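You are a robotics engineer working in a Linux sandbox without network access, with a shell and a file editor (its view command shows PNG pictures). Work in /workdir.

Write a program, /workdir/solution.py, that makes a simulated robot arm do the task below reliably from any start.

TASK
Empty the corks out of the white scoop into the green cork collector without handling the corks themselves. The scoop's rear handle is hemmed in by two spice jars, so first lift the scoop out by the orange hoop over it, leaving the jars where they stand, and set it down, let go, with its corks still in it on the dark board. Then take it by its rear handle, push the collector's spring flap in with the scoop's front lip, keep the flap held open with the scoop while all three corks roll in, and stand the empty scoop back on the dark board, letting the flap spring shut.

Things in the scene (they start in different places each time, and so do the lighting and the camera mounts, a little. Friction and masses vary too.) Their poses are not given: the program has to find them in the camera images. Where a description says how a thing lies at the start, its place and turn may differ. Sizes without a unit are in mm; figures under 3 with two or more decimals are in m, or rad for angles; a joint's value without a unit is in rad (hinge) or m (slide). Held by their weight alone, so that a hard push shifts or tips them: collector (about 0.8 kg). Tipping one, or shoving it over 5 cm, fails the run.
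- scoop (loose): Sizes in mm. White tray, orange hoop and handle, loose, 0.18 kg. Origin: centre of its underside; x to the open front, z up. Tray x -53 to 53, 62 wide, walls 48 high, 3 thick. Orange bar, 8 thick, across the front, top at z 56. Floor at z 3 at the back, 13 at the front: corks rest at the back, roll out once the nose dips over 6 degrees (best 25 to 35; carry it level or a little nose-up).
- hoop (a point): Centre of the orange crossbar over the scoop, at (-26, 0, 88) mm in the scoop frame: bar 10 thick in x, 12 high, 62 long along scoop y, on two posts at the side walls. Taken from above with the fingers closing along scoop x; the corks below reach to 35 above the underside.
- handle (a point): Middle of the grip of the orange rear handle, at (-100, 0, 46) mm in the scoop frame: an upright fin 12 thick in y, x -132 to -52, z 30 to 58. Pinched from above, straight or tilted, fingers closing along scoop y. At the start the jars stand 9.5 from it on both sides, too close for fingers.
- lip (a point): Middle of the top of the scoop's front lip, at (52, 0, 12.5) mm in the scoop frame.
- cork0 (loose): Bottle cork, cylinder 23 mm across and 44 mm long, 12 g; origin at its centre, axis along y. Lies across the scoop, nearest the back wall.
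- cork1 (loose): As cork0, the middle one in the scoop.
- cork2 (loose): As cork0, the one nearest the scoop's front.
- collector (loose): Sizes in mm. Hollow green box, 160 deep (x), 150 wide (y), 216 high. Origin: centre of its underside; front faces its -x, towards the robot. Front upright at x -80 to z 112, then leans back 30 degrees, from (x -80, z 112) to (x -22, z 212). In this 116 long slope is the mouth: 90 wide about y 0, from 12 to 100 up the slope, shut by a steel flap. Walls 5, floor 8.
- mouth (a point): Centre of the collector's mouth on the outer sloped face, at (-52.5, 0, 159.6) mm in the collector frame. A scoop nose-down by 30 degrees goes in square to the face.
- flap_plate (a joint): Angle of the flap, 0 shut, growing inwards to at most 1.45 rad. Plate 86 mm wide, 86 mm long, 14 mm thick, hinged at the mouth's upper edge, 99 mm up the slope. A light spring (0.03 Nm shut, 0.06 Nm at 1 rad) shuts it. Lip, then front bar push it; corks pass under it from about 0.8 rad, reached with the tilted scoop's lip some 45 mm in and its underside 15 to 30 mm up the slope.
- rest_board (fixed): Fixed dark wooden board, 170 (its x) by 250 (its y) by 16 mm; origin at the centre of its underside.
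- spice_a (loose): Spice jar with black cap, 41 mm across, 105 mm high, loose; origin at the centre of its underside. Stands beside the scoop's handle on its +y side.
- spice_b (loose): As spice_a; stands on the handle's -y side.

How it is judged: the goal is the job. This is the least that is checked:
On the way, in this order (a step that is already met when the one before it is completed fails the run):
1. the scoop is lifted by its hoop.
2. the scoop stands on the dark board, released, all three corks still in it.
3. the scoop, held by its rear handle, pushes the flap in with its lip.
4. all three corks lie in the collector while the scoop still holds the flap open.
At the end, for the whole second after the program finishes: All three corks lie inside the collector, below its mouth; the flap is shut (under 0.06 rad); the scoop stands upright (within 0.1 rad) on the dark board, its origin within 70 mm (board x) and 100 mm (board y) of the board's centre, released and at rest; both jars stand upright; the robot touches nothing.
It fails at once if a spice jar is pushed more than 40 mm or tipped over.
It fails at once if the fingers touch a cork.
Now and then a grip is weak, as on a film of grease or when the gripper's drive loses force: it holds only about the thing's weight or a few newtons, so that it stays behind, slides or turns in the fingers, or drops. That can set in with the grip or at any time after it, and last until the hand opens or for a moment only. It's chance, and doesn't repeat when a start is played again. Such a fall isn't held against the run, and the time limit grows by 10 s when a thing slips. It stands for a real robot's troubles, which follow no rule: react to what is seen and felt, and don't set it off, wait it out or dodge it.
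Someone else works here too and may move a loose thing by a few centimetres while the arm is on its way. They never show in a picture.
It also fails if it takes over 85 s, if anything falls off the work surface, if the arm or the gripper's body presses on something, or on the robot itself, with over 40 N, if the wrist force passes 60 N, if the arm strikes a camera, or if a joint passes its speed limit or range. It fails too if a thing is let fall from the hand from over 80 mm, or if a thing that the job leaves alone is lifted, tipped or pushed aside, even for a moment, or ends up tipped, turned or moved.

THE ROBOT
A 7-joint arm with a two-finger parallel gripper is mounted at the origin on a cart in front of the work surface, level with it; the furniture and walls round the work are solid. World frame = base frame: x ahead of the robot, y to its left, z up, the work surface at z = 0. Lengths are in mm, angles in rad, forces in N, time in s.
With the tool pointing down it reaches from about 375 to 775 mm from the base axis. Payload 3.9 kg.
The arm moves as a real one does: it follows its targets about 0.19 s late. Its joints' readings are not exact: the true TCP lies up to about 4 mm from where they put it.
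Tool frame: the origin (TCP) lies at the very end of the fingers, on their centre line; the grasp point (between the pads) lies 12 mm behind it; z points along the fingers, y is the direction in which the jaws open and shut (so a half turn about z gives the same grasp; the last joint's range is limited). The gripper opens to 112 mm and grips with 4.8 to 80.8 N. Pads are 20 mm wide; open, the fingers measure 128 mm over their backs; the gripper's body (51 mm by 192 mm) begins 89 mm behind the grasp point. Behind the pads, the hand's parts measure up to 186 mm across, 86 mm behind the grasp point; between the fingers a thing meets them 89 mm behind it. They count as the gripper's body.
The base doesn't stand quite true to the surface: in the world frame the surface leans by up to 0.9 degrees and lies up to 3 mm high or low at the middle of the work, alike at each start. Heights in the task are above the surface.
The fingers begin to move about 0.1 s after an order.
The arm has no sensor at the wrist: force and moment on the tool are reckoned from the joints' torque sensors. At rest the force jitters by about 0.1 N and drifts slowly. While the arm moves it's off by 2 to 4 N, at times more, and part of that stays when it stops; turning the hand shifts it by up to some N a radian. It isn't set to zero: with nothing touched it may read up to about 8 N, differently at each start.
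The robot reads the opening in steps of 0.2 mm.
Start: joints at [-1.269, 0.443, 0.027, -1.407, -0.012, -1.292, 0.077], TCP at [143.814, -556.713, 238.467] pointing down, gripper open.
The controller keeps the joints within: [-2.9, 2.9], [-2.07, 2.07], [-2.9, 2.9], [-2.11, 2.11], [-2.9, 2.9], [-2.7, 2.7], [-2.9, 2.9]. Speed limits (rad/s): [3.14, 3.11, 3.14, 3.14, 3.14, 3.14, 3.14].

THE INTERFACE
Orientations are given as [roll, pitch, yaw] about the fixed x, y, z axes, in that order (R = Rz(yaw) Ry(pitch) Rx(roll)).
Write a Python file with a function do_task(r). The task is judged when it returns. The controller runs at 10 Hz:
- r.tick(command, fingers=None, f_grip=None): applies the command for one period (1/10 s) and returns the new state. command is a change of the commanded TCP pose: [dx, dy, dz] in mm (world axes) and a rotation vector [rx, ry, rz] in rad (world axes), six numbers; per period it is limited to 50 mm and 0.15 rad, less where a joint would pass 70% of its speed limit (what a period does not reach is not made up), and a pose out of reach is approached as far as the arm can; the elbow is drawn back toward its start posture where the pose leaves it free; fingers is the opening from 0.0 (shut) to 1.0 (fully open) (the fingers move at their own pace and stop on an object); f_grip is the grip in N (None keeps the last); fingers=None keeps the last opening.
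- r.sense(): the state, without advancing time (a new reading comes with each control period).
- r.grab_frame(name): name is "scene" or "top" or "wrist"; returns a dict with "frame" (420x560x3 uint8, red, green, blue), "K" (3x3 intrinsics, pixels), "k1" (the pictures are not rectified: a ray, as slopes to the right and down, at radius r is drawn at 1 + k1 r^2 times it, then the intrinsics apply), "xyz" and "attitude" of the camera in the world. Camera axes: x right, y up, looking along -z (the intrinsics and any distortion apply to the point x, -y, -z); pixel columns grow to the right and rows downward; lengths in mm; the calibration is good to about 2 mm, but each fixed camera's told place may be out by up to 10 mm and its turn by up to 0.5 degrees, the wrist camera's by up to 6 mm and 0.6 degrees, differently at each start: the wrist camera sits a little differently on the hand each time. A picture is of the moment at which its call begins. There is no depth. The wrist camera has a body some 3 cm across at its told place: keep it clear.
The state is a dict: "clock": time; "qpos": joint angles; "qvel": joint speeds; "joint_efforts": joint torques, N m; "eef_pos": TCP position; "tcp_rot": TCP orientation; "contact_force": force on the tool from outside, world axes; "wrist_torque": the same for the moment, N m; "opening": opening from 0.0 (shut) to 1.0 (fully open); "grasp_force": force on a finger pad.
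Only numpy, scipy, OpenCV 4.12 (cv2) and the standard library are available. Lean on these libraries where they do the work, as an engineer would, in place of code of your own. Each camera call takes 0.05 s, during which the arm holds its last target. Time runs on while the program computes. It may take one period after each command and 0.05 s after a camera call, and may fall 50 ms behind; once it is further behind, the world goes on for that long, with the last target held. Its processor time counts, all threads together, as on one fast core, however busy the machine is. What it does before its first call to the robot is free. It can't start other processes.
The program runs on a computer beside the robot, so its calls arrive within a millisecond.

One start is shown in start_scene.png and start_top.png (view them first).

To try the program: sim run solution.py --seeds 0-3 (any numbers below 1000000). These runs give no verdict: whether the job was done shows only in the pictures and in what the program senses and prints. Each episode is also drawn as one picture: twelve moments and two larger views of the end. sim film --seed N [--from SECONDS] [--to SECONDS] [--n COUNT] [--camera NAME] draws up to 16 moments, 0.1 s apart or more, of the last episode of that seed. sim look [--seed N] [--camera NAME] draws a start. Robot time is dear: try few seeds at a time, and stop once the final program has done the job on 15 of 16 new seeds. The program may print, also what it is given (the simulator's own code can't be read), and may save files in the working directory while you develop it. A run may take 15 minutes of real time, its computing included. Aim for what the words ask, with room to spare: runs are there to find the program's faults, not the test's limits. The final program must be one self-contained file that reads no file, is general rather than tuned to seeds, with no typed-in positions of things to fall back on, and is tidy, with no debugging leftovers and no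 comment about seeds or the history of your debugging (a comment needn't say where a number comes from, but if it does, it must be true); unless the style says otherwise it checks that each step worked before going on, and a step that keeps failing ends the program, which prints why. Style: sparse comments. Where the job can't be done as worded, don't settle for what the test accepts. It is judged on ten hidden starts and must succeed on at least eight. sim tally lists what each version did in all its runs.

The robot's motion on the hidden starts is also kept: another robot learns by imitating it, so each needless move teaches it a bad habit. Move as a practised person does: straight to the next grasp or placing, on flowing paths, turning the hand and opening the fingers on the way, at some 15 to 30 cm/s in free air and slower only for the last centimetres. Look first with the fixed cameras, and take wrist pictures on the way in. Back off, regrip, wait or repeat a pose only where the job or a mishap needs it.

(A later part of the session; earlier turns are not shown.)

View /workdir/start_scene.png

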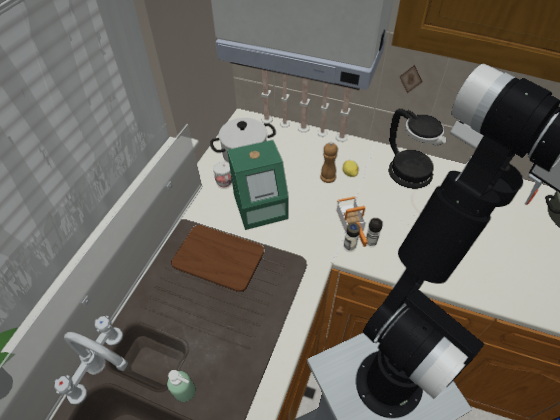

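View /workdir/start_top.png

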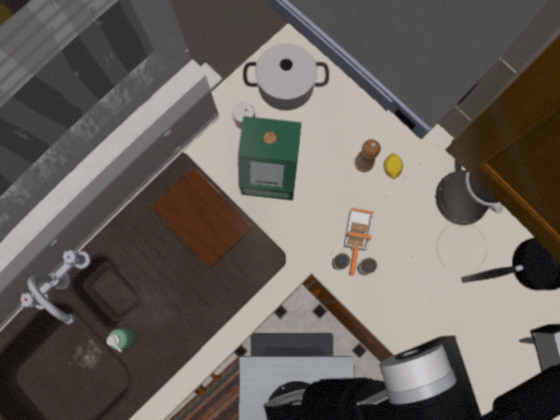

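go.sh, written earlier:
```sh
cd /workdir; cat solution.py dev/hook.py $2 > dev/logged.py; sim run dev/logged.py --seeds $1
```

```bash
cd /workdir && cat -n solution.py | sed -n 1,480p
```

```bash
cd /workdir && cat -n solution.py | sed -n '481,$p'; cat dev/go.sh dev/hook.py dev/sum.py dev/show.py
```

```text
     1	"""Empty the scoop's corks into the collector.
     2	
     3	Units are mm, rad, N and s. Poses are 4x4 matrices. The hand frame is the tool
     4	frame turned half about x, so that its z points up when the fingers point down.
     5	"""
     6	import itertools
     7	from collections import namedtuple
     8	
     9	import cv2
    10	import numpy as np
    11	from numpy.linalg import inv, norm
    12	from scipy.interpolate import PchipInterpolator
    13	from scipy.optimize import least_squares
    14	from scipy.spatial.transform import Rotation
    15	
    16	cv2.setNumThreads(1)
    17	
    18	
    19	class Failure(Exception):
    20	    """The job cannot go on."""
    21	
    22	
    23	class Mishap(Exception):
    24	    """A step went wrong and can be tried again."""
    25	
    26	
    27	# ---------------------------------------------------------------- geometry
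    28	
    29	def pose(xyz=(0, 0, 0), roll=0.0, pitch=0.0, yaw=0.0):
    30	    T = np.eye(4)
    31	    T[:3, :3] = Rotation.from_euler("xyz", [roll, pitch, yaw]).as_matrix()
    32	    T[:3, 3] = xyz
    33	    return T
    34	
    35	
    36	def twist(x):
    37	    T = np.eye(4)
    38	    T[:3, :3] = cv2.Rodrigues(x[3:])[0]
    39	    T[:3, 3] = x[:3]
    40	    return T
    41	
    42	
    43	def coords(T):
    44	    return np.r_[T[:3, 3], Rotation.from_matrix(T[:3, :3]).as_euler("xyz")]
    45	
    46	
    47	def apply(T, points):
    48	    return np.asarray(points, float) @ T[:3, :3].T + T[:3, 3]
    49	
    50	
    51	def yaw_of(T):
    52	    return np.arctan2(T[1, 0], T[0, 0])
    53	
    54	
    55	def wrap(angle):
    56	    return (angle + np.pi) % (2 * np.pi) - np.pi
    57	
    58	
    59	def upright(T):
    60	    return pose(T[:3, 3], yaw=yaw_of(T))
    61	
    62	
    63	def raised(T, dz):
    64	    return pose((0, 0, dz)) @ T
    65	
    66	
    67	def between(A, B):
    68	    D = inv(A) @ B
    69	    return A @ twist(np.r_[D[:3, 3], cv2.Rodrigues(D[:3, :3])[0].ravel()] / 2)
    70	
    71	
    72	def gap(A, B):
    73	    """How far apart two poses are, a turn counted at 100 mm from its axis."""
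    74	    D = inv(A) @ B
    75	    return np.hypot(norm(D[:3, 3]), 100 * norm(cv2.Rodrigues(D[:3, :3])[0]))
    76	
    77	
    78	def grid(xs, ys, zs):
    79	    return np.array(list(itertools.product(xs, ys, zs)), float)
    80	
    81	
    82	def rounded_bar(low, high, radius):
    83	    """Hull points of a box with rounded edges."""
    84	    corners = grid(*zip(np.add(low, radius), np.subtract(high, radius)))
    85	    outward = grid((-1, 1), (-1, 1), (-1, 1))
    86	    ways = [w / norm(w) for w in grid((0, 1), (0, 1), (0, 1))[1:]]
    87	    return np.vstack([corners + outward * w * radius for w in ways])
    88	
    89	
    90	def on_slope(up, inward=0.0, y=0.0):
    91	    """Point in the collector frame, measured from the foot of its sloped face."""
    92	    return [-80 + 0.5 * up + 0.866 * inward, y, 112 + 0.866 * up - 0.5 * inward]
    93	
    94	
    95	# hues name the colour maps that find the thing, pick its edges and place them exactly.
    96	# solids and holes are convex point sets; on and off are points with and without its colour.
    97	Model = namedtuple("Model", "hues solids holes on off")
    98	
    99	SCOOP = Model(
   100	    ("red", "vivid", "unblue"),
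   101	    [rounded_bar((-31, -31, 82), (-21, 31, 94), 1.5),
   102	     rounded_bar((-132, -6, 30), (-54, 6, 58), 4),
   103	     rounded_bar((46, -33.5, 48), (54, 33.5, 56), 3.9),
   104	     grid((-31, -21), (28, 31), (46, 84)),
   105	     grid((-31, -21), (-31, -28), (46, 84))], [],
   106	    np.vstack([grid([-26], range(-24, 25, 12), [92]), grid([50], range(-24, 25, 12), [54]),
   107	               grid(range(-124, -59, 16), [0], [56])]),
   108	    np.vstack([grid([-26], (-48, 48), [92]), grid((30, 66), (-20, 0, 20), [55]),
   109	               grid((-120, -90, -66), (-22, 22), [56]), [[-146, 0, 56]]]))
   110	COLLECTOR = Model(
   111	    ("green", "green", "unred"),
   112	    [np.array([[x, y, z] for y in (-75, 75) for x, z in
   113	               ((-80, 0), (-80, 112), (-22, 212), (-22, 216), (80, 216), (80, 0))], float)],
   114	    [np.array([on_slope(up, inward, y) for up, inward in ((12, 4), (100, 1)) for y in (-45, 45)])],
   115	    np.vstack([grid((-12, 70), (-65, -30, 30, 65), [216]), grid([-80], (-68, 68), (8, 55, 104)),
   116	               [on_slope(up, 0, y) for up in (10, 50, 90) for y in (-60, 60)]]),
   117	    np.vstack([grid([95], (-60, 0, 60), [216]), grid((0, 60), (-95, 95), [216]),
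   118	               grid([-100], (-90, -45, 0, 45, 90), [0]),
   119	               [on_slope(up, 0, y) for up in (25, 55, 85) for y in (-32, 0, 32)]]))
   120	BOARD_SIZE, BOARD_TOP = (170, 250), 16
   121	BOARD = Model(("brown", "brown", "red"), [grid((-85, 85), (-125, 125), (0, BOARD_TOP))], [], None, None)
   122	PADS = Model(("brown", "brown", "brown"),
   123	             [grid((-9, 9), (56 * s, 58.5 * s), (4, 55.5)) for s in (-1, 1)], [], None, None)
   124	
   125	TOOL = pose(roll=np.pi)
   126	STROKE = 112
   127	NOSE = pose((53, 0, 0))
   128	
   129	# How far a fit may depart from its first guess: x, y, z, then turns about them.
   130	ON_SURFACE = (30, 30, 0, 0, 0, 0.3)
   131	NEAR_SURFACE = (30, 30, 4, 0, 0, 0.3)
   132	ON_MOUNT = (3, 3, 3, 0.004, 0.004, 0.004)
   133	
   134	
   135	# ------------------------------------------------------------------ vision
   136	
   137	class View:
   138	    """One picture, its camera and its colour maps."""
   139	
   140	    def __init__(self, shot, white=None):
   141	        self.K = np.array(shot["K"], float)
   142	        self.k1 = shot["k1"]
   143	        self.T = pose(shot["xyz"], *shot["attitude"]) @ TOOL
   144	        image = cv2.GaussianBlur(shot["frame"], (0, 0), 0.7).astype(np.float32)
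   145	        thin = image[::6, ::6].reshape(-1, 3)
   146	        light = thin.sum(1)
   147	        bright = np.median(thin[light >= np.percentile(light, 85)], axis=0)
   148	        self.white = bright if white is None else white
   149	        r, g, b = cv2.split(image / self.white.astype(np.float32))
   150	        red = r - g
   151	        brown = red / (r + g + 0.15)
   152	        self.maps = {"red": red, "brown": brown, "green": -brown, "unred": -r,
   153	                     "vivid": np.maximum(r - b, 0) / (r + b + 0.15), "unblue": 0.15 * r - b,
   154	                     "light": g}
   155	        self.clear = np.ones(red.shape, np.uint8)
   156	        self.clear[[0, 1, -2, -1]] = self.clear[:, [0, 1, -2, -1]] = 0
   157	
   158	    def project(self, points):
   159	        c = (points - self.T[:3, 3]) @ self.T[:3, :3]
   160	        n = c[..., :2] / np.maximum(c[..., 2:], 1)
   161	        n = n * (1 + self.k1 * np.minimum((n * n).sum(-1, keepdims=True), 1.5))
   162	        return n * np.diag(self.K)[:2] + self.K[:2, 2]
   163	
   164	    def at_height(self, pixels, z):
   165	        pixels = np.asarray(pixels, float).reshape(-1, 1, 2)
   166	        n = cv2.undistortPoints(pixels, self.K, np.array([self.k1, 0, 0, 0])).reshape(-1, 2)
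   167	        rays = np.c_[n, np.ones(len(n))] @ self.T[:3, :3].T
   168	        return self.T[:3, 3] + rays * ((z - self.T[2, 3]) / rays[:, 2:])
   169	
   170	    def paint(self, mask, points, value, margin=0):
   171	        hull = cv2.convexHull(np.int32(np.round(self.project(points))))
   172	        cv2.fillConvexPoly(mask, hull, value)
   173	        if margin:
   174	            cv2.polylines(mask, [hull], True, value, 2 * margin)
   175	
   176	    def hide(self, points):
   177	        self.paint(self.clear, points, 0, margin=3)
   178	
   179	    def sample(self, hue, pixels):
   180	        return cv2.remap(self.maps[hue], pixels.astype(np.float32), None, cv2.INTER_LINEAR,
   181	                         borderMode=cv2.BORDER_REPLICATE)
   182	
   183	    def sees(self, pixels):
   184	        return cv2.remap(self.clear, pixels.astype(np.float32), None, cv2.INTER_NEAREST) > 0
   185	
   186	    def blobs(self, hue, level, area):
   187	        mask = (self.maps[hue] > level).astype(np.uint8)
   188	        found = cv2.findContours(mask, cv2.RETR_EXTERNAL, cv2.CHAIN_APPROX_NONE)[0]
   189	        return [c for c in found if cv2.contourArea(c) > area]
   190	
   191	
   192	def outline(view, model, T):
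   193	    """Model points on the visible outline, with their outward normals in the picture."""
   194	    hulls, points, normals, owners = [], [], [], []
   195	    for k, part in enumerate(model.solids + model.holes):
   196	        px = view.project(apply(T, part)).astype(np.float32)
   197	        order = cv2.convexHull(px, returnPoints=False).ravel()
   198	        part, px = part[order], px[order]
   199	        along = px - np.roll(px, 1, axis=0)
   200	        length = norm(along, axis=1) + 1e-6
   201	        out = np.c_[along[:, 1], -along[:, 0]] / length[:, None]
   202	        solid = k < len(model.solids)
   203	        if solid:
   204	            hulls.append((px, out))
   205	        for i, count in enumerate(np.minimum(length // 4, 14).astype(int)):
   206	            share = (np.arange(count)[:, None] + 0.5) / max(count, 1)
   207	            points.append(part[i - 1] + share * (part[i] - part[i - 1]))
   208	            normals.append(np.tile(out[i] if solid else -out[i], (count, 1)))
   209	            owners.append(np.full(count, k))
   210	    points, normals, owners = map(np.concatenate, (points, normals, owners))
   211	    if not len(points):
   212	        return points, normals
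   213	    px = view.project(apply(T, points))
   214	    keep = view.sees(px[None])[0]
   215	    for k, (corners, out) in enumerate(hulls):
   216	        outside = (((px + 2 * normals)[:, None] - corners) * out).sum(2).max(1) > 0
   217	        keep &= outside | (owners == k) | (owners >= len(hulls))
   218	    return points[keep], normals[keep]
   219	
   220	
   221	def edge_offsets(view, model, px, normals, reach):
   222	    """Distance along each normal to the place where the colour ends, and whether it does."""
   223	    steps = np.arange(-reach - 3, reach + 3.1, 0.5)
   224	    line = px[:, None] + steps[:, None] * normals[:, None]
   225	    clear = view.sees(line)
   226	    rough, exact = ((v[:, :-4] - v[:, 4:]) * (clear[:, :-4] & clear[:, 4:])
   227	                    for v in (view.sample(hue, line) for hue in model.hues[1:]))
   228	    steps, rows = steps[2:-2], np.arange(len(px))
   229	    best = (rough * (1 - 0.4 * (steps / reach) ** 2))[:, 4:-4].argmax(1) + 4
   230	    found = rough[rows, best] > 0.035
   231	    best += exact[rows[:, None], best[:, None] + np.arange(-3, 4)].argmax(1) - 3
   232	    a, b, c = (exact[rows, best + i] for i in (-1, 0, 1))
   233	    shift = np.clip(0.5 * (a - c) / np.minimum(a - 2 * b + c, -1e-6), -1, 1)
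   234	    return steps[best] + 0.5 * shift, found
   235	
   236	
   237	Fit = namedtuple("Fit", "pose share count")
   238	
   239	
   240	def fit(view, model, guess, freedom, reaches=(6, 3, 2), pivot=(0, 0, 0)):
   241	    """Pose that lays the model's outline on the colour edges; share and count of points that agree."""
   242	    basis = np.diag(freedom)[np.greater(freedom, 0)].astype(float)
   243	    to_pivot, from_pivot = guess @ pose(pivot), pose(np.negative(pivot))
   244	
   245	    def placed(x):
   246	        return to_pivot @ twist(x @ basis) @ from_pivot
   247	
   248	    def residuals(x):
   249	        return np.r_[(view.project(apply(placed(x), points)) * normals).sum(1) - targets, x]
   250	
   251	    x = np.zeros(len(basis))
   252	    for reach in reaches:
   253	        points, normals = outline(view, model, placed(x))
   254	        expected = len(points)
   255	        if expected < 12:
   256	            return Fit(guess, 0.0, 0)
   257	        px = view.project(apply(placed(x), points))
   258	        offsets, found = edge_offsets(view, model, px, normals, reach)
   259	        targets = ((px * normals).sum(1) + offsets)[found]
   260	        points, normals = points[found], normals[found]
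   261	        x = least_squares(residuals, x, loss="cauchy", f_scale=reach / 3, max_nfev=6, ftol=1e-2).x
   262	    count = int((np.abs(residuals(x)[:len(points)]) < 1.3).sum())
   263	    return Fit(placed(x), count / expected, count)
   264	
   265	
   266	def colour_score(view, model, on, off):
   267	    """For each row of points, how much more of the model's colour lies at on than at off."""
   268	    on, off = (np.sqrt(np.maximum(view.sample(model.hues[0], px), 0)) * view.sees(px)
   269	               for px in (view.project(on), view.project(off)))
   270	    return on.mean(1) - off.mean(1)
   271	
   272	
   273	def search(view, model, centres, yaws, pivot=(0, 0, 0)):
   274	    """Best upright pose by colour, with the model's pivot at one of the centres."""
   275	    turns = [pose(yaw=yaw) @ pose(np.negative(pivot)) for yaw in yaws]
   276	    scores = np.array([colour_score(view, model, centres[:, None] + apply(T, model.on),
   277	                                    centres[:, None] + apply(T, model.off)) for T in turns])
   278	    turn, centre = np.unravel_index(scores.argmax(), scores.shape)
   279	    return pose(centres[centre]) @ turns[turn]
   280	
   281	
   282	def locate(view, model, guess, freedom, reaches=(6, 3, 2)):
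   283	    """Fit near the guess, and look further round it if that fits badly."""
   284	    near = fit(view, model, guess, freedom, reaches)
   285	    if near.share > 0.7 or near.count == 0:
   286	        return near
   287	    span = np.arange(-56, 57, 4)
   288	    start = search(view, model, guess[:3, 3] + grid(span, span, [0]),
   289	                   yaw_of(guess) + np.arange(-0.4, 0.41, 0.08))
   290	    far = fit(view, model, start, freedom, reaches)
   291	    return far if far.share > near.share + 0.1 and far.count > near.count else near
   292	
   293	
   294	def find_board(view):
   295	    shapes = [cv2.minAreaRect(view.at_height(c, BOARD_TOP)[:, :2].astype(np.float32))
   296	              for level in (0.09, 0.12, 0.15, 0.18) for c in view.blobs("brown", level, 1500)]
   297	    if not shapes:
   298	        return Fit(None, 0.0, 0)
   299	    centre, size, angle = min(shapes, key=lambda s: norm(np.sort(s[1]) - BOARD_SIZE))
   300	    guess = pose((*centre, 0), yaw=np.radians(angle + 90 * (size[0] > size[1])))
   301	    return fit(view, BOARD, guess, ON_SURFACE)
   302	
   303	
   304	def find_collector(view):
   305	    blobs = view.blobs("green", 0.08, 500)
   306	    if not blobs:
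   307	        return Fit(None, 0.0, 0)
   308	    middle = view.at_height(max(blobs, key=cv2.contourArea), 170).mean(0) * (1, 1, 0)
   309	    span = np.arange(-48, 49, 8)
   310	    guess = search(view, COLLECTOR, middle + grid(span, span, [0]), np.arange(-np.pi, np.pi, 0.12))
   311	    return fit(view, COLLECTOR, guess, ON_SURFACE)
   312	
   313	
   314	def find_scoop(view, z):
   315	    red = (view.maps["red"] * view.clear)[::2, ::2]
   316	    rows, cols = np.nonzero(red > max(0.15, 0.75 * np.partition(red.ravel(), -30)[-30]))
   317	    if not len(rows):
   318	        return Fit(None, 0.0, 0)
   319	    hoops = view.at_height(np.c_[cols, rows] * 2, z + 92) - (0, 0, 92)
   320	    hoops = hoops[::len(hoops) // 400 + 1]
   321	    guess = search(view, SCOOP, hoops, np.arange(-np.pi, np.pi, 0.08), pivot=(-26, 0, 0))
   322	    return fit(view, SCOOP, guess, ON_SURFACE, (10, 5, 3, 2))
   323	
   324	
   325	def cork_share(view, scoop):
   326	    """Share of the tray's visible inside that has the colour of cork."""
   327	    tray = np.zeros_like(view.clear)
   328	    view.paint(tray, apply(scoop, grid((-46, 44), (-14, 14), [22])), 1)
   329	    for part in SCOOP.solids:
   330	        view.paint(tray, apply(scoop, part), 0, margin=4)
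   331	    vivid = view.maps["vivid"][(tray & view.clear) > 0]
   332	    return float((vivid > 0.2).mean()) if vivid.size else 0.0
   333	
   334	
   335	def flap_light(view, collector):
   336	    points = apply(collector, [on_slope(up, 4, y) for up in (35, 50, 65) for y in (-25, 0, 25)])
   337	    return float(np.median(view.sample("light", view.project(points[None]))))
   338	
   339	
   340	# ------------------------------------------------------------------ motion
   341	
   342	FAST, BRISK, SLOW, GENTLE, CREEP = 260, 160, 80, 26, 14
   343	ACCELERATION = 700
   344	TURN_RADIUS = 210
   345	SHOULDER_HEIGHT, HAND_LENGTH, LEAST_REACH = 277, 351, 440
   346	
   347	
   348	def within_reach(hand):
   349	    """The pose, raised if the elbow would have to fold further than it can."""
   350	    x, y, z = apply(hand, (0, 0, HAND_LENGTH))
   351	    lowest = SHOULDER_HEIGHT + np.sqrt(max(LEAST_REACH ** 2 - x * x - y * y, 0))
   352	    return raised(hand, lowest - z) if np.hypot(x, y) < LEAST_REACH and z < lowest else hand
   353	
   354	
   355	class Arm:
   356	    def __init__(self, robot):
   357	        self.robot = robot
   358	        self.state = robot.sense()
   359	        self.target = self.hand
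   360	        self.fingers = self.grip = None
   361	
   362	    @property
   363	    def hand(self):
   364	        return pose(self.state["eef_pos"], *self.state["tcp_rot"]) @ TOOL
   365	
   366	    @property
   367	    def width(self):
   368	        return self.state["opening"] * STROKE
   369	
   370	    def set_fingers(self, width, grip=None):
   371	        self.fingers, self.grip = width / STROKE, grip
   372	
   373	    def step(self, goal=None):
   374	        goal = self.target if goal is None else goal
   375	        move = goal[:3, 3] - self.target[:3, 3]
   376	        turn = Rotation.from_matrix(goal[:3, :3] @ self.target[:3, :3].T).as_rotvec()
   377	        command = np.r_[move, turn] / max(1, norm(move) / 48, norm(turn) / 0.145)
   378	        self.state = self.robot.tick(command, self.fingers, self.grip)
   379	        moved = twist(command)
   380	        self.target = self.target.copy()
   381	        self.target[:3, :3] = moved[:3, :3] @ self.target[:3, :3]
   382	        self.target[:3, 3] += command[:3]
   383	
   384	    def wait(self, ticks):
   385	        for _ in range(ticks):
   386	            self.step()
   387	
   388	    def settle_here(self):
   389	        """Take the hand's pose as the target if the arm could not follow."""
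   390	        if gap(self.hand, self.target) > 6:
   391	            self.target = self.hand
   392	
   393	    def travel(self, route, watch=lambda leg: False):
   394	        """Follow route(), a list of (hand pose, speed), in one smooth move.
   395	
   396	        The route is asked for anew each period, so it follows what watch(leg)
   397	        learns on the way. The move ends early, giving True, if watch returns true.
   398	        """
   399	        weights = np.repeat([1, TURN_RADIUS], 3)
   400	        start = coords(self.target)
   401	
   402	        def waypoints():
   403	            way = np.array([start] + [coords(T) for T, _ in route()])
   404	            bearing = np.arctan2(way[:, 1], way[:, 0])
   405	            way[:, 5] = bearing + wrap(way[:, 5] - bearing)
   406	            return way * weights
   407	
   408	        way = waypoints()
   409	        knots = np.r_[0, np.cumsum(norm(np.diff(way, axis=0), axis=1) + 0.1)]
   410	        curve = PchipInterpolator(knots, way)
   411	        places, times = timetable(curve, knots, [speed for _, speed in route()])
   412	        t, period, owed = 0.0, 0.1, np.zeros(6)
   413	        while t < times[-1] or norm(owed) > 0.5:
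   414	            # The advance slows while a large correction is being taken up.
   415	            t += period * np.clip(1.4 - norm(owed) / 20, 0.2, 1)
   416	            place = np.interp(t, times, places)
   417	            owed *= max(0.5, 1 - 14 / (norm(owed) + 1e-6))
   418	            goal = (curve(place) + owed) / weights
   419	            self.step(within_reach(pose(goal[:3], *goal[3:])))
   420	            began = self.state["clock"]
   421	            if watch(min(np.searchsorted(knots, place) - 1, len(knots) - 2)):
   422	                return True
   423	            period = 0.1 + min(self.robot.sense()["clock"] - began, 0.05)
   424	            updated = PchipInterpolator(knots, waypoints())
   425	            owed += curve(place) - updated(place)
   426	            curve = updated
   427	        return False
   428	
   429	
   430	def timetable(curve, knots, speeds):
   431	    """Places along the curve and when they are due, within the speed and acceleration limits."""
   432	    places = np.linspace(0, knots[-1], int(knots[-1]) + 3)
   433	    lengths = norm(np.diff(curve(places), axis=0), axis=1) + 1e-6
   434	    heading = np.diff(curve(places), axis=0) / lengths[:, None]
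   435	    bend = norm(np.diff(heading, axis=0), axis=1) / lengths[1:] + 1e-6
   436	    limit = np.take(speeds, np.searchsorted(knots, places[1:-1]) - 1)
   437	    v = np.r_[0, np.minimum(limit, np.sqrt(1.5 * ACCELERATION / bend)), 0]
   438	    for i in range(1, len(v)):
   439	        v[i] = min(v[i], np.sqrt(v[i - 1] ** 2 + 2 * ACCELERATION * lengths[i - 1]))
   440	    for i in range(len(v) - 2, -1, -1):
   441	        v[i] = min(v[i], np.sqrt(v[i + 1] ** 2 + 2 * ACCELERATION * lengths[i]))
   442	    return places, np.r_[0, np.cumsum(2 * lengths / (v[1:] + v[:-1]))]
   443	
   444	
   445	# ----------------------------------------------------------------- the job
   446	
   447	# hand is the hand's pose in the scoop frame; slip is the scoop's likeliest give, about the pinch,
   448	# and slide its freedom between the pads; clearance is the fingertips' height on the way in.
   449	Grasp = namedtuple("Grasp", "hand pinch thickness slip slide least_grip clearance")
   450	
   451	
   452	def hoop_grasp(side):
   453	    """Leaning to the scoop's left keeps the wrist away from the wall units."""
   454	    hand = pose((-26, 0, 88), yaw=side * np.pi / 2, pitch=side * 0.2) @ pose((0, 0, -23))
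   455	    return Grasp(hand, (-26, 0, 88), 10, (0, 4, 10, 0, 0, 0), (0, 10, 10, 0.2, 0, 0), 15, 156)
   456	
   457	
   458	HANDLE_GRASP = Grasp(pose((-90, 0, 46), pitch=-0.1) @ pose((0, 0, -24)),
   459	                     (-92, 0, 28), 12, (0, 0, 0, 0, 0.2, 0), (10, 0, 10, 0, 0.2, 0), 40, 112)
   460	OPEN, GRIP, LIGHT_GRIP = 44, 80, 5
   461	LEVEL, POUR_PITCH = -0.03, 0.47
   462	MISHAPS_ALLOWED = 4
   463	
   464	
   465	class Job:
   466	    def __init__(self, robot):
   467	        self.robot = robot
   468	        self.arm = Arm(robot)
   469	        self.last_look = self.sighted = -np.inf
   470	        self.collector_points = 0
   471	        self.grasp = None
   472	        self.held = self.first_held = None
   473	        self.droop = 0.0
   474	        self.lifted_from = None
   475	        self.parked = self.pouring_begun = self.emptied = False
   476	
   477	    # Seeing
   478	
   479	    def due(self, interval=0.2):
   480	        return self.arm.state["clock"] - self.last_look > interval
```

```text
   481	
   482	    def fixed_view(self, name):
   483	        self.last_look = self.arm.state["clock"]
   484	        return View(self.robot.grab_frame(name))
   485	
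   486	    def wrist_view(self):
   487	        self.last_look = self.arm.state["clock"]
   488	        view = View(self.robot.grab_frame("wrist"), self.white)
   489	        view.hand = view.T @ inv(self.told_mount)
   490	        view.T = view.hand @ self.mount
   491	        half = self.arm.width / 2
   492	        for s in (-1, 1):
   493	            finger = np.vstack([grid((-10, 10), (s * (half - 1), s * (half + 8)), (0, 56)),
   494	                                grid((-12, 12), (s * half, s * (half + 32)), [89])])
   495	            view.hide(apply(view.hand, finger))
   496	        view.clear[int(view.project(apply(view.hand, (27, 0, 101)))[1]) - 10:] = 0
   497	        return view
   498	
   499	    def calibrate_wrist(self):
   500	        """Find how the camera sits on the hand from where it sees the open pads."""
   501	        view = View(self.robot.grab_frame("wrist"))
   502	        self.white = view.white * 230 / view.white.max()
   503	        self.told_mount = view.T = inv(self.arm.hand) @ view.T
   504	        view.clear[305:] = 0
   505	        pads = fit(view, PADS, np.eye(4), ON_MOUNT, (16, 10, 5, 3, 2))
   506	        self.mount = inv(pads.pose) @ self.told_mount if pads.share > 0.5 else self.told_mount
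   507	
   508	    def survey(self):
   509	        top, scene = self.fixed_view("top"), self.fixed_view("scene")
   510	
   511	        def from_both(name, model, found):
   512	            if found.share < 0.45:
   513	                raise Failure(f"the {name} is not to be seen")
   514	            other = fit(scene, model, found.pose, ON_SURFACE, (10, 5, 3, 2))
   515	            agree = other.share > 0.6 and gap(other.pose, found.pose) < 40
   516	            seen = {"top": found.pose, "scene": other.pose if agree else found.pose}
   517	            return pose((seen["top"][:3, 3] + seen["scene"][:3, 3]) / 2, yaw=yaw_of(found.pose)), seen
   518	
   519	        self.board, self.board_seen = from_both("board", BOARD, find_board(top))
   520	        self.collector, self.collector_seen = from_both("collector", COLLECTOR, find_collector(top))
   521	        self.scoop, _ = from_both("scoop", SCOOP, find_scoop(top, 0))
   522	        self.shut_flap = flap_light(top, self.collector_seen["top"])
   523	
   524	    def check_collector(self, camera):
   525	        """Follow the collector with a fixed camera, whose error is judged on the board."""
   526	        view = self.fixed_view(camera)
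   527	        found = locate(view, COLLECTOR, self.collector_seen[camera], ON_SURFACE)
   528	        if found.share > 0.55:
   529	            moved = gap(found.pose, self.collector_seen[camera]) > 6
   530	            error = self.board[:3, 3] - self.board_seen[camera][:3, 3]
   531	            place = pose((*error[:2], self.collector[2, 3])) @ found.pose
   532	            if moved:
   533	                print("the collector has been moved")
   534	                self.collector_seen[camera] = found.pose
   535	            if not self.collector_points or moved and gap(place, self.collector) > 8:
   536	                self.collector = place
   537	        return view
   538	
   539	    def track_scoop(self):
   540	        freedom = ON_SURFACE if self.parked else NEAR_SURFACE
   541	        found = locate(self.wrist_view(), SCOOP, self.scoop, freedom, (12, 5, 2))
   542	        if found.share > 0.55 and found.count > 30:
   543	            if gap(found.pose, self.scoop) > 22:
   544	                print("the scoop has been moved")
   545	            self.scoop, self.sighted = found.pose, self.arm.state["clock"]
   546	
   547	    def feel_hold(self):
   548	        if self.arm.width < self.grasp.thickness / 2:
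   549	            raise Mishap("the scoop has left the fingers")
   550	
   551	    def see_hold(self, follow=True):
   552	        """See how the scoop sits in the fingers; gives the picture with the scoop masked out."""
   553	        view = self.wrist_view()
   554	        pinch, guess = self.pinch(), view.hand @ self.held
   555	        found = fit(view, SCOOP, guess, self.grasp.slip, (12, 5, 2), pinch)
   556	        if found.share < 0.68:
   557	            shifts = ([pose(pitch=a) for a in np.arange(-0.2, 1.5, 0.1)] if self.grasp is HANDLE_GRASP
   558	                      else [pose((0, 0, -d)) for d in (0, 8, 16)])
   559	            guesses = np.array([guess @ pose(pinch) @ s @ pose(-pinch) for s in shifts])
   560	            scores = colour_score(view, SCOOP, *(np.array([apply(T, points) for T in guesses])
   561	                                                 for points in (SCOOP.on, SCOOP.off)))
   562	            for start in (found.pose, guesses[scores.argmax()]):
   563	                other = fit(view, SCOOP, start, self.grasp.slide, (14, 6, 3, 2), pinch)
   564	                found = max(found, other, key=lambda f: f.share)
   565	                if found.share > 0.68:
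   566	                    break
   567	        if follow and found.share > 0.55:
   568	            self.held = inv(view.hand) @ found.pose
   569	            self.droop = max(0.0, self.turned() - self.spare_lean())
   570	        view.cork = cork_share(view, found.pose)
   571	        for part in [grid((-53, 54), (-33, 33), (0, 56))] + SCOOP.solids[:2]:
   572	            view.hide(apply(found.pose, part))
   573	        return view
   574	
   575	    def pinch(self):
   576	        return apply(inv(self.held) @ self.first_held, self.grasp.pinch)
   577	
   578	    def turned(self):
   579	        return coords(inv(self.first_held) @ self.held)[4]
   580	
   581	    def slid(self):
   582	        return norm((self.held @ NOSE - self.first_held @ NOSE)[:3, 3])
   583	
   584	    def check_lift(self):
   585	        """While the scoop is still over its place, any give in the grip is a reason to grip anew."""
   586	        if self.slid() > 3.5 or self.arm.state["grasp_force"] < self.grasp.least_grip:
   587	            raise Mishap("the grip gives way")
   588	
   589	    # Poses
   590	
   591	    def carrying(self, scoop):
   592	        """Hand pose that brings the held scoop there; a turn too big to level out is left to hang."""
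   593	        hanging = pose((-56 * np.sin(self.droop), 0, 0), pitch=self.droop)
   594	        return scoop @ NOSE @ hanging @ inv(NOSE) @ inv(self.held)
   595	
   596	    def rest_pose(self):
   597	        """On the board, along its length, far enough out for the handle to be in easy reach."""
   598	        out = self.board[:3, 1] * np.sign(self.board[:2, 1] @ self.board[:2, 3])
   599	        centre = apply(self.board, (0, 0, BOARD_TOP))
   600	        shift = np.clip(590 - norm(centre[:2]), 15, 55)
   601	        return pose(centre + shift * out, yaw=np.arctan2(out[1], out[0]))
   602	
   603	    def spare_lean(self):
   604	        """How much further back the hand can lean at the board, to level a scoop that has turned."""
   605	        wrist = apply(self.rest_pose() @ HANDLE_GRASP.hand, (0, 0, HAND_LENGTH))
   606	        return np.clip((norm(wrist[:2]) - LEAST_REACH) / HAND_LENGTH, 0, 0.12)
   607	
   608	    def on_board(self):
   609	        x, y, _ = (inv(self.board) @ self.scoop)[:3, 3]
   610	        return abs(x) < 55 and abs(y) < 85
   611	
   612	    def nose_by_collector(self, scoop):
   613	        return (inv(self.collector) @ scoop @ NOSE)[:3, 3]
   614	
   615	    def passing(self, start, end, y, z, margin=45):
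   616	        """Scoop pose between start and end, its nose at that y of the collector and clear of its front."""
   617	        a, b = self.nose_by_collector(start), self.nose_by_collector(end)
   618	        share = np.clip((y - a[1]) / (b[1] - a[1]), 0, 1)
   619	        x = min(a[0] + share * (b[0] - a[0]), -80 - margin)
   620	        yaw = yaw_of(start) + share * wrap(yaw_of(end) - yaw_of(start))
   621	        return pose((*apply(self.collector, (x, y, 0))[:2], z), yaw=yaw, pitch=LEVEL) @ inv(NOSE)
   622	
   623	    def way_to_board(self, start, z):
   624	        """Poses that lead past whatever part of the collector lies between start and the board."""
   625	        rest, y = self.rest_pose(), self.nose_by_collector(start)[1]
   626	        return [self.passing(start, rest, side, z) for side in (-70, 100) if y < side - 30]
   627	
   628	    def at_mouth(self, point, pitch):
   629	        return self.collector @ pose(point, pitch=pitch) @ inv(NOSE)
   630	
   631	    # Steps
   632	
   633	    def take(self, grasp):
   634	        here = self.arm.target
   635	        aside = inv(self.scoop @ grasp.hand) @ here
   636	        far = norm(aside[:2, 3]) > 15 or abs(yaw_of(aside)) > 0.2
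   637	        low = here[2, 3] < self.scoop[2, 3] + grasp.clearance - 10
   638	
   639	        def route():
   640	            hand = self.scoop @ grasp.hand
   641	            last = [(raised(hand, 20), BRISK), (hand, SLOW)]
   642	            if not far:
   643	                return last if aside[2, 3] > 35 else last[1:]
   644	            top = self.scoop[2, 3] + grasp.clearance
   645	            if not low:
   646	                return [(raised(hand, top - hand[2, 3]), FAST)] + last
   647	            halfway = between(here, hand)
   648	            return [(raised(here, top - 8 - here[2, 3]), BRISK),
   649	                    (raised(halfway, top - halfway[2, 3]), FAST),
   650	                    (raised(hand, top - 36 - hand[2, 3]), FAST)] + last
   651	
   652	        def watch(_):
   653	            offset = self.arm.hand[:3, 3] - (self.scoop @ grasp.hand)[:3, 3]
   654	            if norm(offset[:2]) < 90 and offset[2] > 10 and self.due():
   655	                self.track_scoop()
   656	                if norm(offset) < 60 and self.arm.state["clock"] - self.sighted > 1:
   657	                    raise Mishap("the scoop is not where it was")
   658	
   659	        self.arm.set_fingers(OPEN)
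   660	        self.arm.travel(route, watch)
   661	        self.arm.set_fingers(0, GRIP)
   662	        self.arm.wait(2)
   663	        self.check_collector("top" if self.parked else "scene")
   664	        for _ in range(12):
   665	            before = self.arm.width
   666	            self.arm.step()
   667	            if self.arm.width < 20 and (self.arm.state["grasp_force"] > GRIP / 2 or before < self.arm.width + 0.3):
   668	                break
   669	        self.arm.settle_here()
   670	        view = self.wrist_view()
   671	        found = fit(view, SCOOP, self.scoop, ON_SURFACE, (12, 5, 2))
   672	        if abs(self.arm.width - grasp.thickness) > 4 or found.share < 0.45:
   673	            raise Mishap("the fingers missed their hold")
   674	        self.scoop = self.lifted_from = found.pose
   675	        self.held = self.first_held = inv(view.hand) @ found.pose
   676	        self.grasp = grasp
   677	        return cork_share(view, self.scoop)
   678	
   679	    def set_down(self, place, way=list, look=lambda leg: None):
   680	        """Carry the scoop along way(), a list of (scoop pose, speed), and stand it at place()."""
   681	        forces = []
   682	        lead = len(way())
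   683	        above = (self.arm.target @ self.held @ NOSE)[2, 3] - place()[2, 3]
   684	        descent = [(dz, speed) for dz, speed in ((24, FAST), (5, SLOW), (-8, CREEP))
   685	                   if lead or dz < above - 4 or dz < 0]
   686	
   687	        def route():
   688	            stops = way() + [(raised(place(), dz), speed) for dz, speed in descent]
   689	            return [(self.carrying(scoop), speed) for scoop, speed in stops]
   690	
   691	        def watch(leg):
   692	            self.feel_hold()
   693	            forces.append(self.arm.state["contact_force"][2])
   694	            height = (self.arm.hand @ self.held @ NOSE)[2, 3] - place()[2, 3]
   695	            if leg >= lead and height < 18:
   696	                return len(forces) > 3 and forces[-1] - np.median(forces[-7:-2]) > (4.5 if height < 7 else 9)
   697	            if self.due():
   698	                look(leg)
   699	
   700	        touched = self.arm.travel(route, watch)
   701	        if self.droop > (0.1 if touched else 0.03):
   702	            self.lay_flat()
   703	        self.scoop = upright(self.arm.hand @ self.held) if touched and not self.droop else place()
   704	        self.release()
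   705	        return touched
   706	
   707	    def press_until_resisted(self, hands, speed, force):
   708	        start = self.arm.state["contact_force"][2]
   709	        self.arm.travel(lambda: [(hand, speed) for hand in hands],
   710	                        lambda _: self.arm.state["contact_force"][2] > start + force)
   711	
   712	    def lay_flat(self):
   713	        """With the hanging scoop's nose on the board, let it turn back in a light grip."""
   714	        hand = self.arm.target
   715	        nose, lever = hand @ self.held @ NOSE, self.pinch() - NOSE[:3, 3]
   716	        moves = [apply(nose @ pose(pitch=-a), lever) - apply(nose, lever)
   717	                 for a in np.linspace(0, self.droop, 5)[1:]]
   718	        self.arm.set_fingers(0, LIGHT_GRIP)
   719	        self.press_until_resisted([pose(move) @ hand for move in moves], SLOW, 8)
   720	
   721	    def release(self):
   722	        """Open the fingers and stop pressing down."""
   723	        self.arm.set_fingers(OPEN)
   724	        self.arm.step(raised(self.arm.target, max(0, self.arm.hand[2, 3] - self.arm.target[2, 3])))
   725	        for _ in range(10):
   726	            if self.arm.width > 15:
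   727	                break
   728	            self.arm.step()
   729	        self.grasp = self.lifted_from = None
   730	        self.droop = 0.0
   731	        self.sighted = self.arm.state["clock"]
   732	
   733	    def move_to_board(self):
   734	        turn = wrap(yaw_of(self.scoop) - np.arctan2(self.scoop[1, 3], self.scoop[0, 3]))
   735	        self.take(hoop_grasp(-1 if -1.0 < turn < 2.2 else 1))
   736	        start = self.scoop
   737	        if not self.collector_points:
   738	            self.collector[2, 3] = min(start[2, 3], self.board[2, 3])
   739	        lift = [(raised(start, 10), SLOW), (raised(start, 92), BRISK), (start @ pose((0, 15, 120)), BRISK)]
   740	        vias = len(self.way_to_board(start, 0))
   741	
   742	        def way():
   743	            rest = self.rest_pose()
   744	            return lift + [(self.passing(start, rest, y, start[2, 3] + 124), FAST) for y in (-70, 100)[2 - vias:]]
   745	
   746	        def look(leg):
   747	            view = self.see_hold()
   748	            if leg < 2:
   749	                return self.check_lift()
   750	            self.lifted_from = None
   751	            found = fit(view, COLLECTOR, self.collector, NEAR_SURFACE, (20, 8, 3, 2))
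   752	            if found.share > 0.6 and found.count > max(55, self.collector_points):
   753	                self.collector, self.collector_points = found.pose, found.count
   754	            if leg >= 3 + vias:
   755	                found = fit(view, BOARD, self.board, NEAR_SURFACE, (16, 6, 3, 2))
   756	                if found.share > 0.6 and found.count > 20:
   757	                    self.board = found.pose
   758	
   759	        if self.set_down(self.rest_pose, way, look) and self.slid() < 2.5:
   760	            print("DBG board z", self.board[2, 3], self.scoop[2, 3] - BOARD_TOP)
   761	            self.board[2, 3] = self.scoop[2, 3] - BOARD_TOP
   762	        self.scoop[2, 3] = self.rest_pose()[2, 3]
   763	        self.parked = True
   764	
   765	    def pour(self):
   766	        cork = self.take(HANDLE_GRASP)
   767	        print("DBG cork", cork)
   768	        if cork < 0.4 and not self.pouring_begun:
   769	            self.release()
   770	            raise Failure("a cork has left the scoop and may not be handled")
   771	        start = self.scoop
   772	
   773	        def route():
   774	            before = self.at_mouth((-114, 0, 136), LEVEL)
   775	            stops = [(raised(start, 15), GENTLE),
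   776	                     (raised(start, 42) @ pose(pitch=LEVEL), BRISK),
   777	                     (self.passing(start, before, 100, before[2, 3], margin=60), FAST),
   778	                     (before, FAST),
   779	                     (self.at_mouth(on_slope(22.5, 6), 0.04), SLOW),
   780	                     (self.at_mouth(on_slope(21.5, 18), 0.32), BRISK),
   781	                     (self.at_mouth(on_slope(20.5, 48), POUR_PITCH), SLOW)]
   782	            return [(self.carrying(scoop), speed) for scoop, speed in stops]
   783	
   784	        cameras = itertools.cycle(("top", "wrist"))
   785	        unpushed = self.collector
   786	
   787	        def watch(leg):
   788	            nonlocal unpushed
   789	            self.feel_hold()
   790	            if leg < 2:
   791	                self.see_hold()
   792	                return self.check_lift()
   793	            self.lifted_from = None
   794	            self.pouring_begun |= leg > 4
   795	            if not self.due():
   796	                return
   797	            if leg > 4:
   798	                return follow_collector(self.see_hold(follow=False))
   799	            if leg < 4 and next(cameras) == "top":
   800	                self.check_collector("top")
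   801	                return
   802	            view = self.see_hold()
   803	            if self.turned() > 0.15 and leg < 4:
   804	                raise Mishap("the scoop has turned in the fingers")
   805	            found = fit(view, COLLECTOR, self.collector, ON_SURFACE, (14, 5, 2))
   806	            if found.share > 0.8 and found.count > 20:
   807	                self.collector = found.pose
   808	            unpushed = self.collector
   809	
   810	        def follow_collector(view):
   811	            """The flap's spring can slide the collector back a little."""
   812	            found = fit(view, COLLECTOR._replace(holes=[]), self.collector, (10, 0, 0, 0, 0, 0), (14, 5, 2))
   813	            if found.share > 0.8 and 3 < (inv(unpushed) @ found.pose)[0, 3] < 18:
   814	                self.collector = found.pose
   815	
   816	        self.arm.travel(route, watch)
   817	        self.wait_until_empty()
   818	
   819	    def wait_until_empty(self):
   820	        """Hold the flap open until the corks are down; tip further if one stays behind."""
   821	        for pitch in (POUR_PITCH + 0.1, POUR_PITCH + 0.18, None):
   822	            for _ in range(5):
   823	                self.arm.wait(2)
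   824	                self.feel_hold()
   825	                if self.see_hold(follow=False).cork < 0.04:
   826	                    self.emptied = True
   827	                    return self.arm.wait(6)
   828	            if pitch:
   829	                print("a cork stays behind: tipping further")
   830	                self.arm.travel(lambda: [(self.carrying(self.at_mouth(on_slope(17, 48), pitch)), BRISK)])
   831	
   832	    def put_back(self):
   833	        self.see_hold()
   834	        before = self.at_mouth((-114, 0, 138), 0)
   835	
   836	        def way():
   837	            return [(self.at_mouth(on_slope(22, 4), 0.42), BRISK),
   838	                    (self.at_mouth((-112, 6, 146), 0.27), BRISK),
   839	                    (self.passing(before, self.rest_pose(), 110, before[2, 3]), FAST)]
   840	
   841	        self.set_down(self.rest_pose, way, lambda leg: self.see_hold(follow=leg > 0))
   842	
   843	    def recover(self):
   844	        """Get the scoop standing and out of the hand, and find it again."""
   845	        source = self.lifted_from
   846	        now = self.arm.hand @ self.held if self.grasp else self.scoop
   847	        if not self.grasp or self.arm.width < self.grasp.thickness / 2:
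   848	            self.scoop = upright(now) if source is None else source
   849	            self.release()
   850	        elif source is None:
   851	            stops = [(T, FAST) for T in self.way_to_board(upright(now), self.collector[2, 3] + 138)]
   852	            self.set_down(self.rest_pose, lambda: stops, lambda leg: self.see_hold())
   853	        elif self.grasp is HANDLE_GRASP:
   854	            # Straight back, before the corks roll out of the sagging scoop.
   855	            self.press_until_resisted([raised(source, 1) @ inv(self.first_held)], BRISK, 10)
   856	            self.arm.wait(1)
   857	            self.release()
   858	        elif now[2, 3] < source[2, 3] + 5:
   859	            self.release()
   860	        else:
   861	            self.set_down(lambda: source, look=lambda leg: self.see_hold())
   862	        self.arm.wait(2)
   863	        if not self.find_again():
   864	            here = self.arm.target
   865	            self.arm.travel(lambda: [(raised(here, max(200 - here[2, 3], 20)), BRISK)])
   866	            self.arm.wait(2)
   867	            if not self.find_again():
   868	                raise Failure("the scoop is not to be found standing")
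   869	        facing = wrap(yaw_of(self.scoop) - yaw_of(self.rest_pose()))
   870	        self.parked = self.on_board() and (self.emptied or self.parked and abs(facing) < 0.6)
   871	
   872	    def find_again(self):
   873	        levels = (self.collector[2, 3], self.rest_pose()[2, 3])
   874	        wrist = self.wrist_view()
   875	        found = Fit(None, 0.0, 0)
   876	        if self.scoop[2, 3] < levels[1] + 8:
   877	            found = fit(wrist, SCOOP, self.scoop, ON_SURFACE, (14, 6, 3, 2))
   878	        for view, points in ((wrist, 40), (None, 22)):
   879	            if found.share < 0.6:
   880	                view = view or self.fixed_view("top")
   881	                fits = [find_scoop(view, z) for z in levels]
   882	                found = max([found] + [f for f in fits if f.share > 0.7 and f.count > points],
   883	                            key=lambda f: f.share)
   884	        if found.share >= 0.6:
   885	            self.scoop, self.sighted = found.pose, self.arm.state["clock"]
   886	        return found.share >= 0.6
   887	
   888	    def finish(self):
   889	        """Draw the hand clear and look at the result."""
   890	        here = self.arm.target
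   891	        self.arm.travel(lambda: [(raised(here, 75), BRISK)])
   892	        self.arm.wait(1)
   893	        view = self.wrist_view()
   894	        found = locate(view, SCOOP, self.scoop, ON_SURFACE, (12, 5, 2))
   895	        self.scoop = found.pose
   896	        if found.share < 0.55 or not self.on_board():
   897	            raise Mishap("the scoop does not stand on the board")
   898	        print("DBG end", cork_share(view, self.scoop))
   899	        if not self.emptied or cork_share(view, self.scoop) > 0.08:
   900	            self.emptied = False
   901	            raise Mishap("a cork is still in the scoop")
   902	        flap = flap_light(self.check_collector("top"), self.collector_seen["top"]) / self.shut_flap
   903	        print("DBG flap", flap)
   904	        if not 0.6 < flap < 1.6:
   905	            raise Failure("the flap does not look shut")
   906	
   907	    def run(self):
   908	        self.calibrate_wrist()
   909	        self.survey()
   910	        trouble = None
   911	        for _ in range(MISHAPS_ALLOWED + 1):
   912	            try:
   913	                if trouble:
   914	                    self.recover()
   915	                if not self.parked:
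   916	                    self.move_to_board()
   917	                if not self.emptied:
   918	                    self.pour()
   919	                    self.put_back()
   920	                return self.finish()
   921	            except Mishap as mishap:
   922	                trouble = mishap
   923	                print("mishap:", mishap)
   924	        raise Failure(f"too many mishaps, the last: {trouble}")
   925	
   926	
   927	def do_task(r):
   928	    try:
   929	        Job(r).run()
   930	        print("done: the scoop is emptied and back on the board")
   931	    except Failure as why:
   932	        print("stopped:", why)
cd /workdir; cat solution.py dev/hook.py $2 > dev/logged.py; sim run dev/logged.py --seeds $1

import pickle as _pk, time as _tm
_LOG=dict(ticks=[],shots=[],fits=[]); _R=[None]
_fit=fit
def fit(view,model,guess,freedom,*a,**k):
    o=_fit(view,model,guess,freedom,*a,**k)
    nm=[k for k in ('SCOOP','COLLECTOR','BOARD','PADS') if globals()[k].solids is model.solids][0]
    _LOG['fits'].append(dict(i=getattr(view,'idx',-1),m=nm,guess=guess,pose=o.pose,share=o.share,count=o.count,T=view.T,hand=getattr(view,'hand',None),free=freedom,clear=np.packbits(view.clear)))
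    return o
_vi=View.__init__
def _init(s,shot,*a,**k):
    _vi(s,shot,*a,**k); s.idx=shot.get('idx',-1)
View.__init__=_init
class _Rec:
    def __init__(s,r): s.r=r; s.job=None
    def sense(s): return s.r.sense()
    def tick(s,c,f=None,g=None):
        st=s.r.tick(c,f,g); _LOG['ticks'].append((np.array(c),f,g,st)); return st
    def grab_frame(s,n):
        t=s.r.sense()['clock']; g=dict(s.r.grab_frame(n)); g['idx']=len(_LOG['shots']); g['name']=n; g['t']=t; g['state']=s.r.sense(); _LOG['shots'].append(g); return g
_do=do_task
_print=print
def print(*a): _print('%.1f'%_R[0].sense()['clock'],*a)
def do_task(r):
    _R[0]=r
    try: _do(_Rec(r))
    finally:
        n='/workdir/dev/log/%d.pkl'%(_tm.time_ns()//1000%10**10); _print(n)
        for g in _LOG['shots']: g['frame']=cv2.imencode('.jpg',g['frame'],[cv2.IMWRITE_JPEG_QUALITY,97,cv2.IMWRITE_JPEG_SAMPLING_FACTOR,cv2.IMWRITE_JPEG_SAMPLING_FACTOR_444])[1]
        _pk.dump(_LOG,open(n,'wb'))
import sys,pickle,re; sys.path[:0]=['/workdir','/workdir/dev']
import numpy as np, solution as S
from numpy.linalg import inv
np.set_printoptions(precision=1,suppress=True,linewidth=200)
c=lambda T:(S.coords(T)*[1,1,1,57.3,57.3,57.3])[[0,1,2,5]]
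for n in re.findall(r'log/(\d+)\.pkl',open('/workdir/dev/out').read()):
  L=pickle.load(open('/workdir/dev/log/%s.pkl'%n,'rb')); F=L['fits']; nm=lambda f:L['shots'][f['i']]['name']
  T=[t[3] for t in L['ticks']]
  top=[f for f in F if f['m']=='COLLECTOR' and nm(f)=='top' and f['share']>.55]
  wc=[f for f in F if f['m']=='COLLECTOR' and nm(f)=='wrist' and f['free'][2]>0 and f['share']>.6]
  b=max(wc,key=lambda f:f['count']) if wc else None
  print(n,'scoop',c(F[5]['pose']),'board',c(F[1]['pose']),'coll',c(top[0]['pose']),'shift',c(inv(top[-2:][0]['pose'])@top[-1]['pose']),'wrist',b and (c(b['pose']),b['count']))
  print('    q4 %.2f q7 %.2f'%(min(t['qpos'][3] for t in T),max(abs(t['qpos'][6]) for t in T)),'pads %.2f'%F[0]['share'],'weak',['%.1f:%.0f'%(t['clock'],t['grasp_force']) for t in T if 0<t['grasp_force']<70][:12])
  print('    hold',' '.join('%.1f'%(S.coords(inv(f['hand'])@f['pose'])[4]*57.3) for f in F if f['m']=='SCOOP' and f['free'][4]>0), 'minshare %.2f'%min(f['share'] for f in F if f['m']=='SCOOP'))
import sys,pickle; sys.path[:0]=['/workdir','/workdir/dev']
import numpy as np, cv2, solution as S
from vis import draw, sheet
np.set_printoptions(precision=1,suppress=True,linewidth=200)
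L=pickle.load(open('/workdir/dev/log/%s.pkl'%sys.argv[1],'rb'))
for g in L['shots']: g['frame']=cv2.imdecode(g['frame'],1)
c=lambda T:S.coords(T)*[1,1,1,57.3,57.3,57.3]
mode=sys.argv[2]; t0,t1=(float(sys.argv[3]),float(sys.argv[4])) if len(sys.argv)>4 else (0,999)
if 'f' in mode:
  for f in L['fits']:
    g=L['shots'][f['i']]
    if t0<=g['t']<=t1: print(f['i'],'%.2f'%g['t'],g['name'],f['m'][:5],'%.2f'%f['share'],f['count'],c(f['pose']), c(np.linalg.inv(f['hand'])@f['pose']) if f['hand'] is not None and f['m']=='SCOOP' else '')
if 't' in mode:
  for cm,f,g,s in L['ticks']:
    if t0<=s['clock']<=t1: print('%.2f'%s['clock'],cm[:3],'%.2f'%np.linalg.norm(cm[3:]),s['eef_pos'],s['contact_force'],'w%.1f g%.0f'%(s['opening']*112,s['grasp_force']),'q4 %.2f'%s['qpos'][3],(s['wrist_torque']*10))
if 'p' in mode:
  ims=[]; sh=[g for g in L['shots'] if t0<=g['t']<=t1]
  if len(sh)>16: sh=[sh[int(i)] for i in np.linspace(0,len(sh)-1,16)]
  for g in sh:
    im=g['frame'].copy(); v=S.View(g)
    for f in L['fits']:
      if f['i']==g['idx'] and f['count']:
        v.T=f['T']; m=getattr(S,f['m']); draw(v,m.solids+m.holes,f['pose'],im,1,(0,255,255) if f['share']>.55 else (255,0,255))
    cv2.putText(im,'%d %.1f'%(g['idx'],g['t']),(5,410),0,.8,(255,255,0),2); ims.append(im)
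  cv2.imwrite('/workdir/dev/a.png',sheet(ims,4))
```

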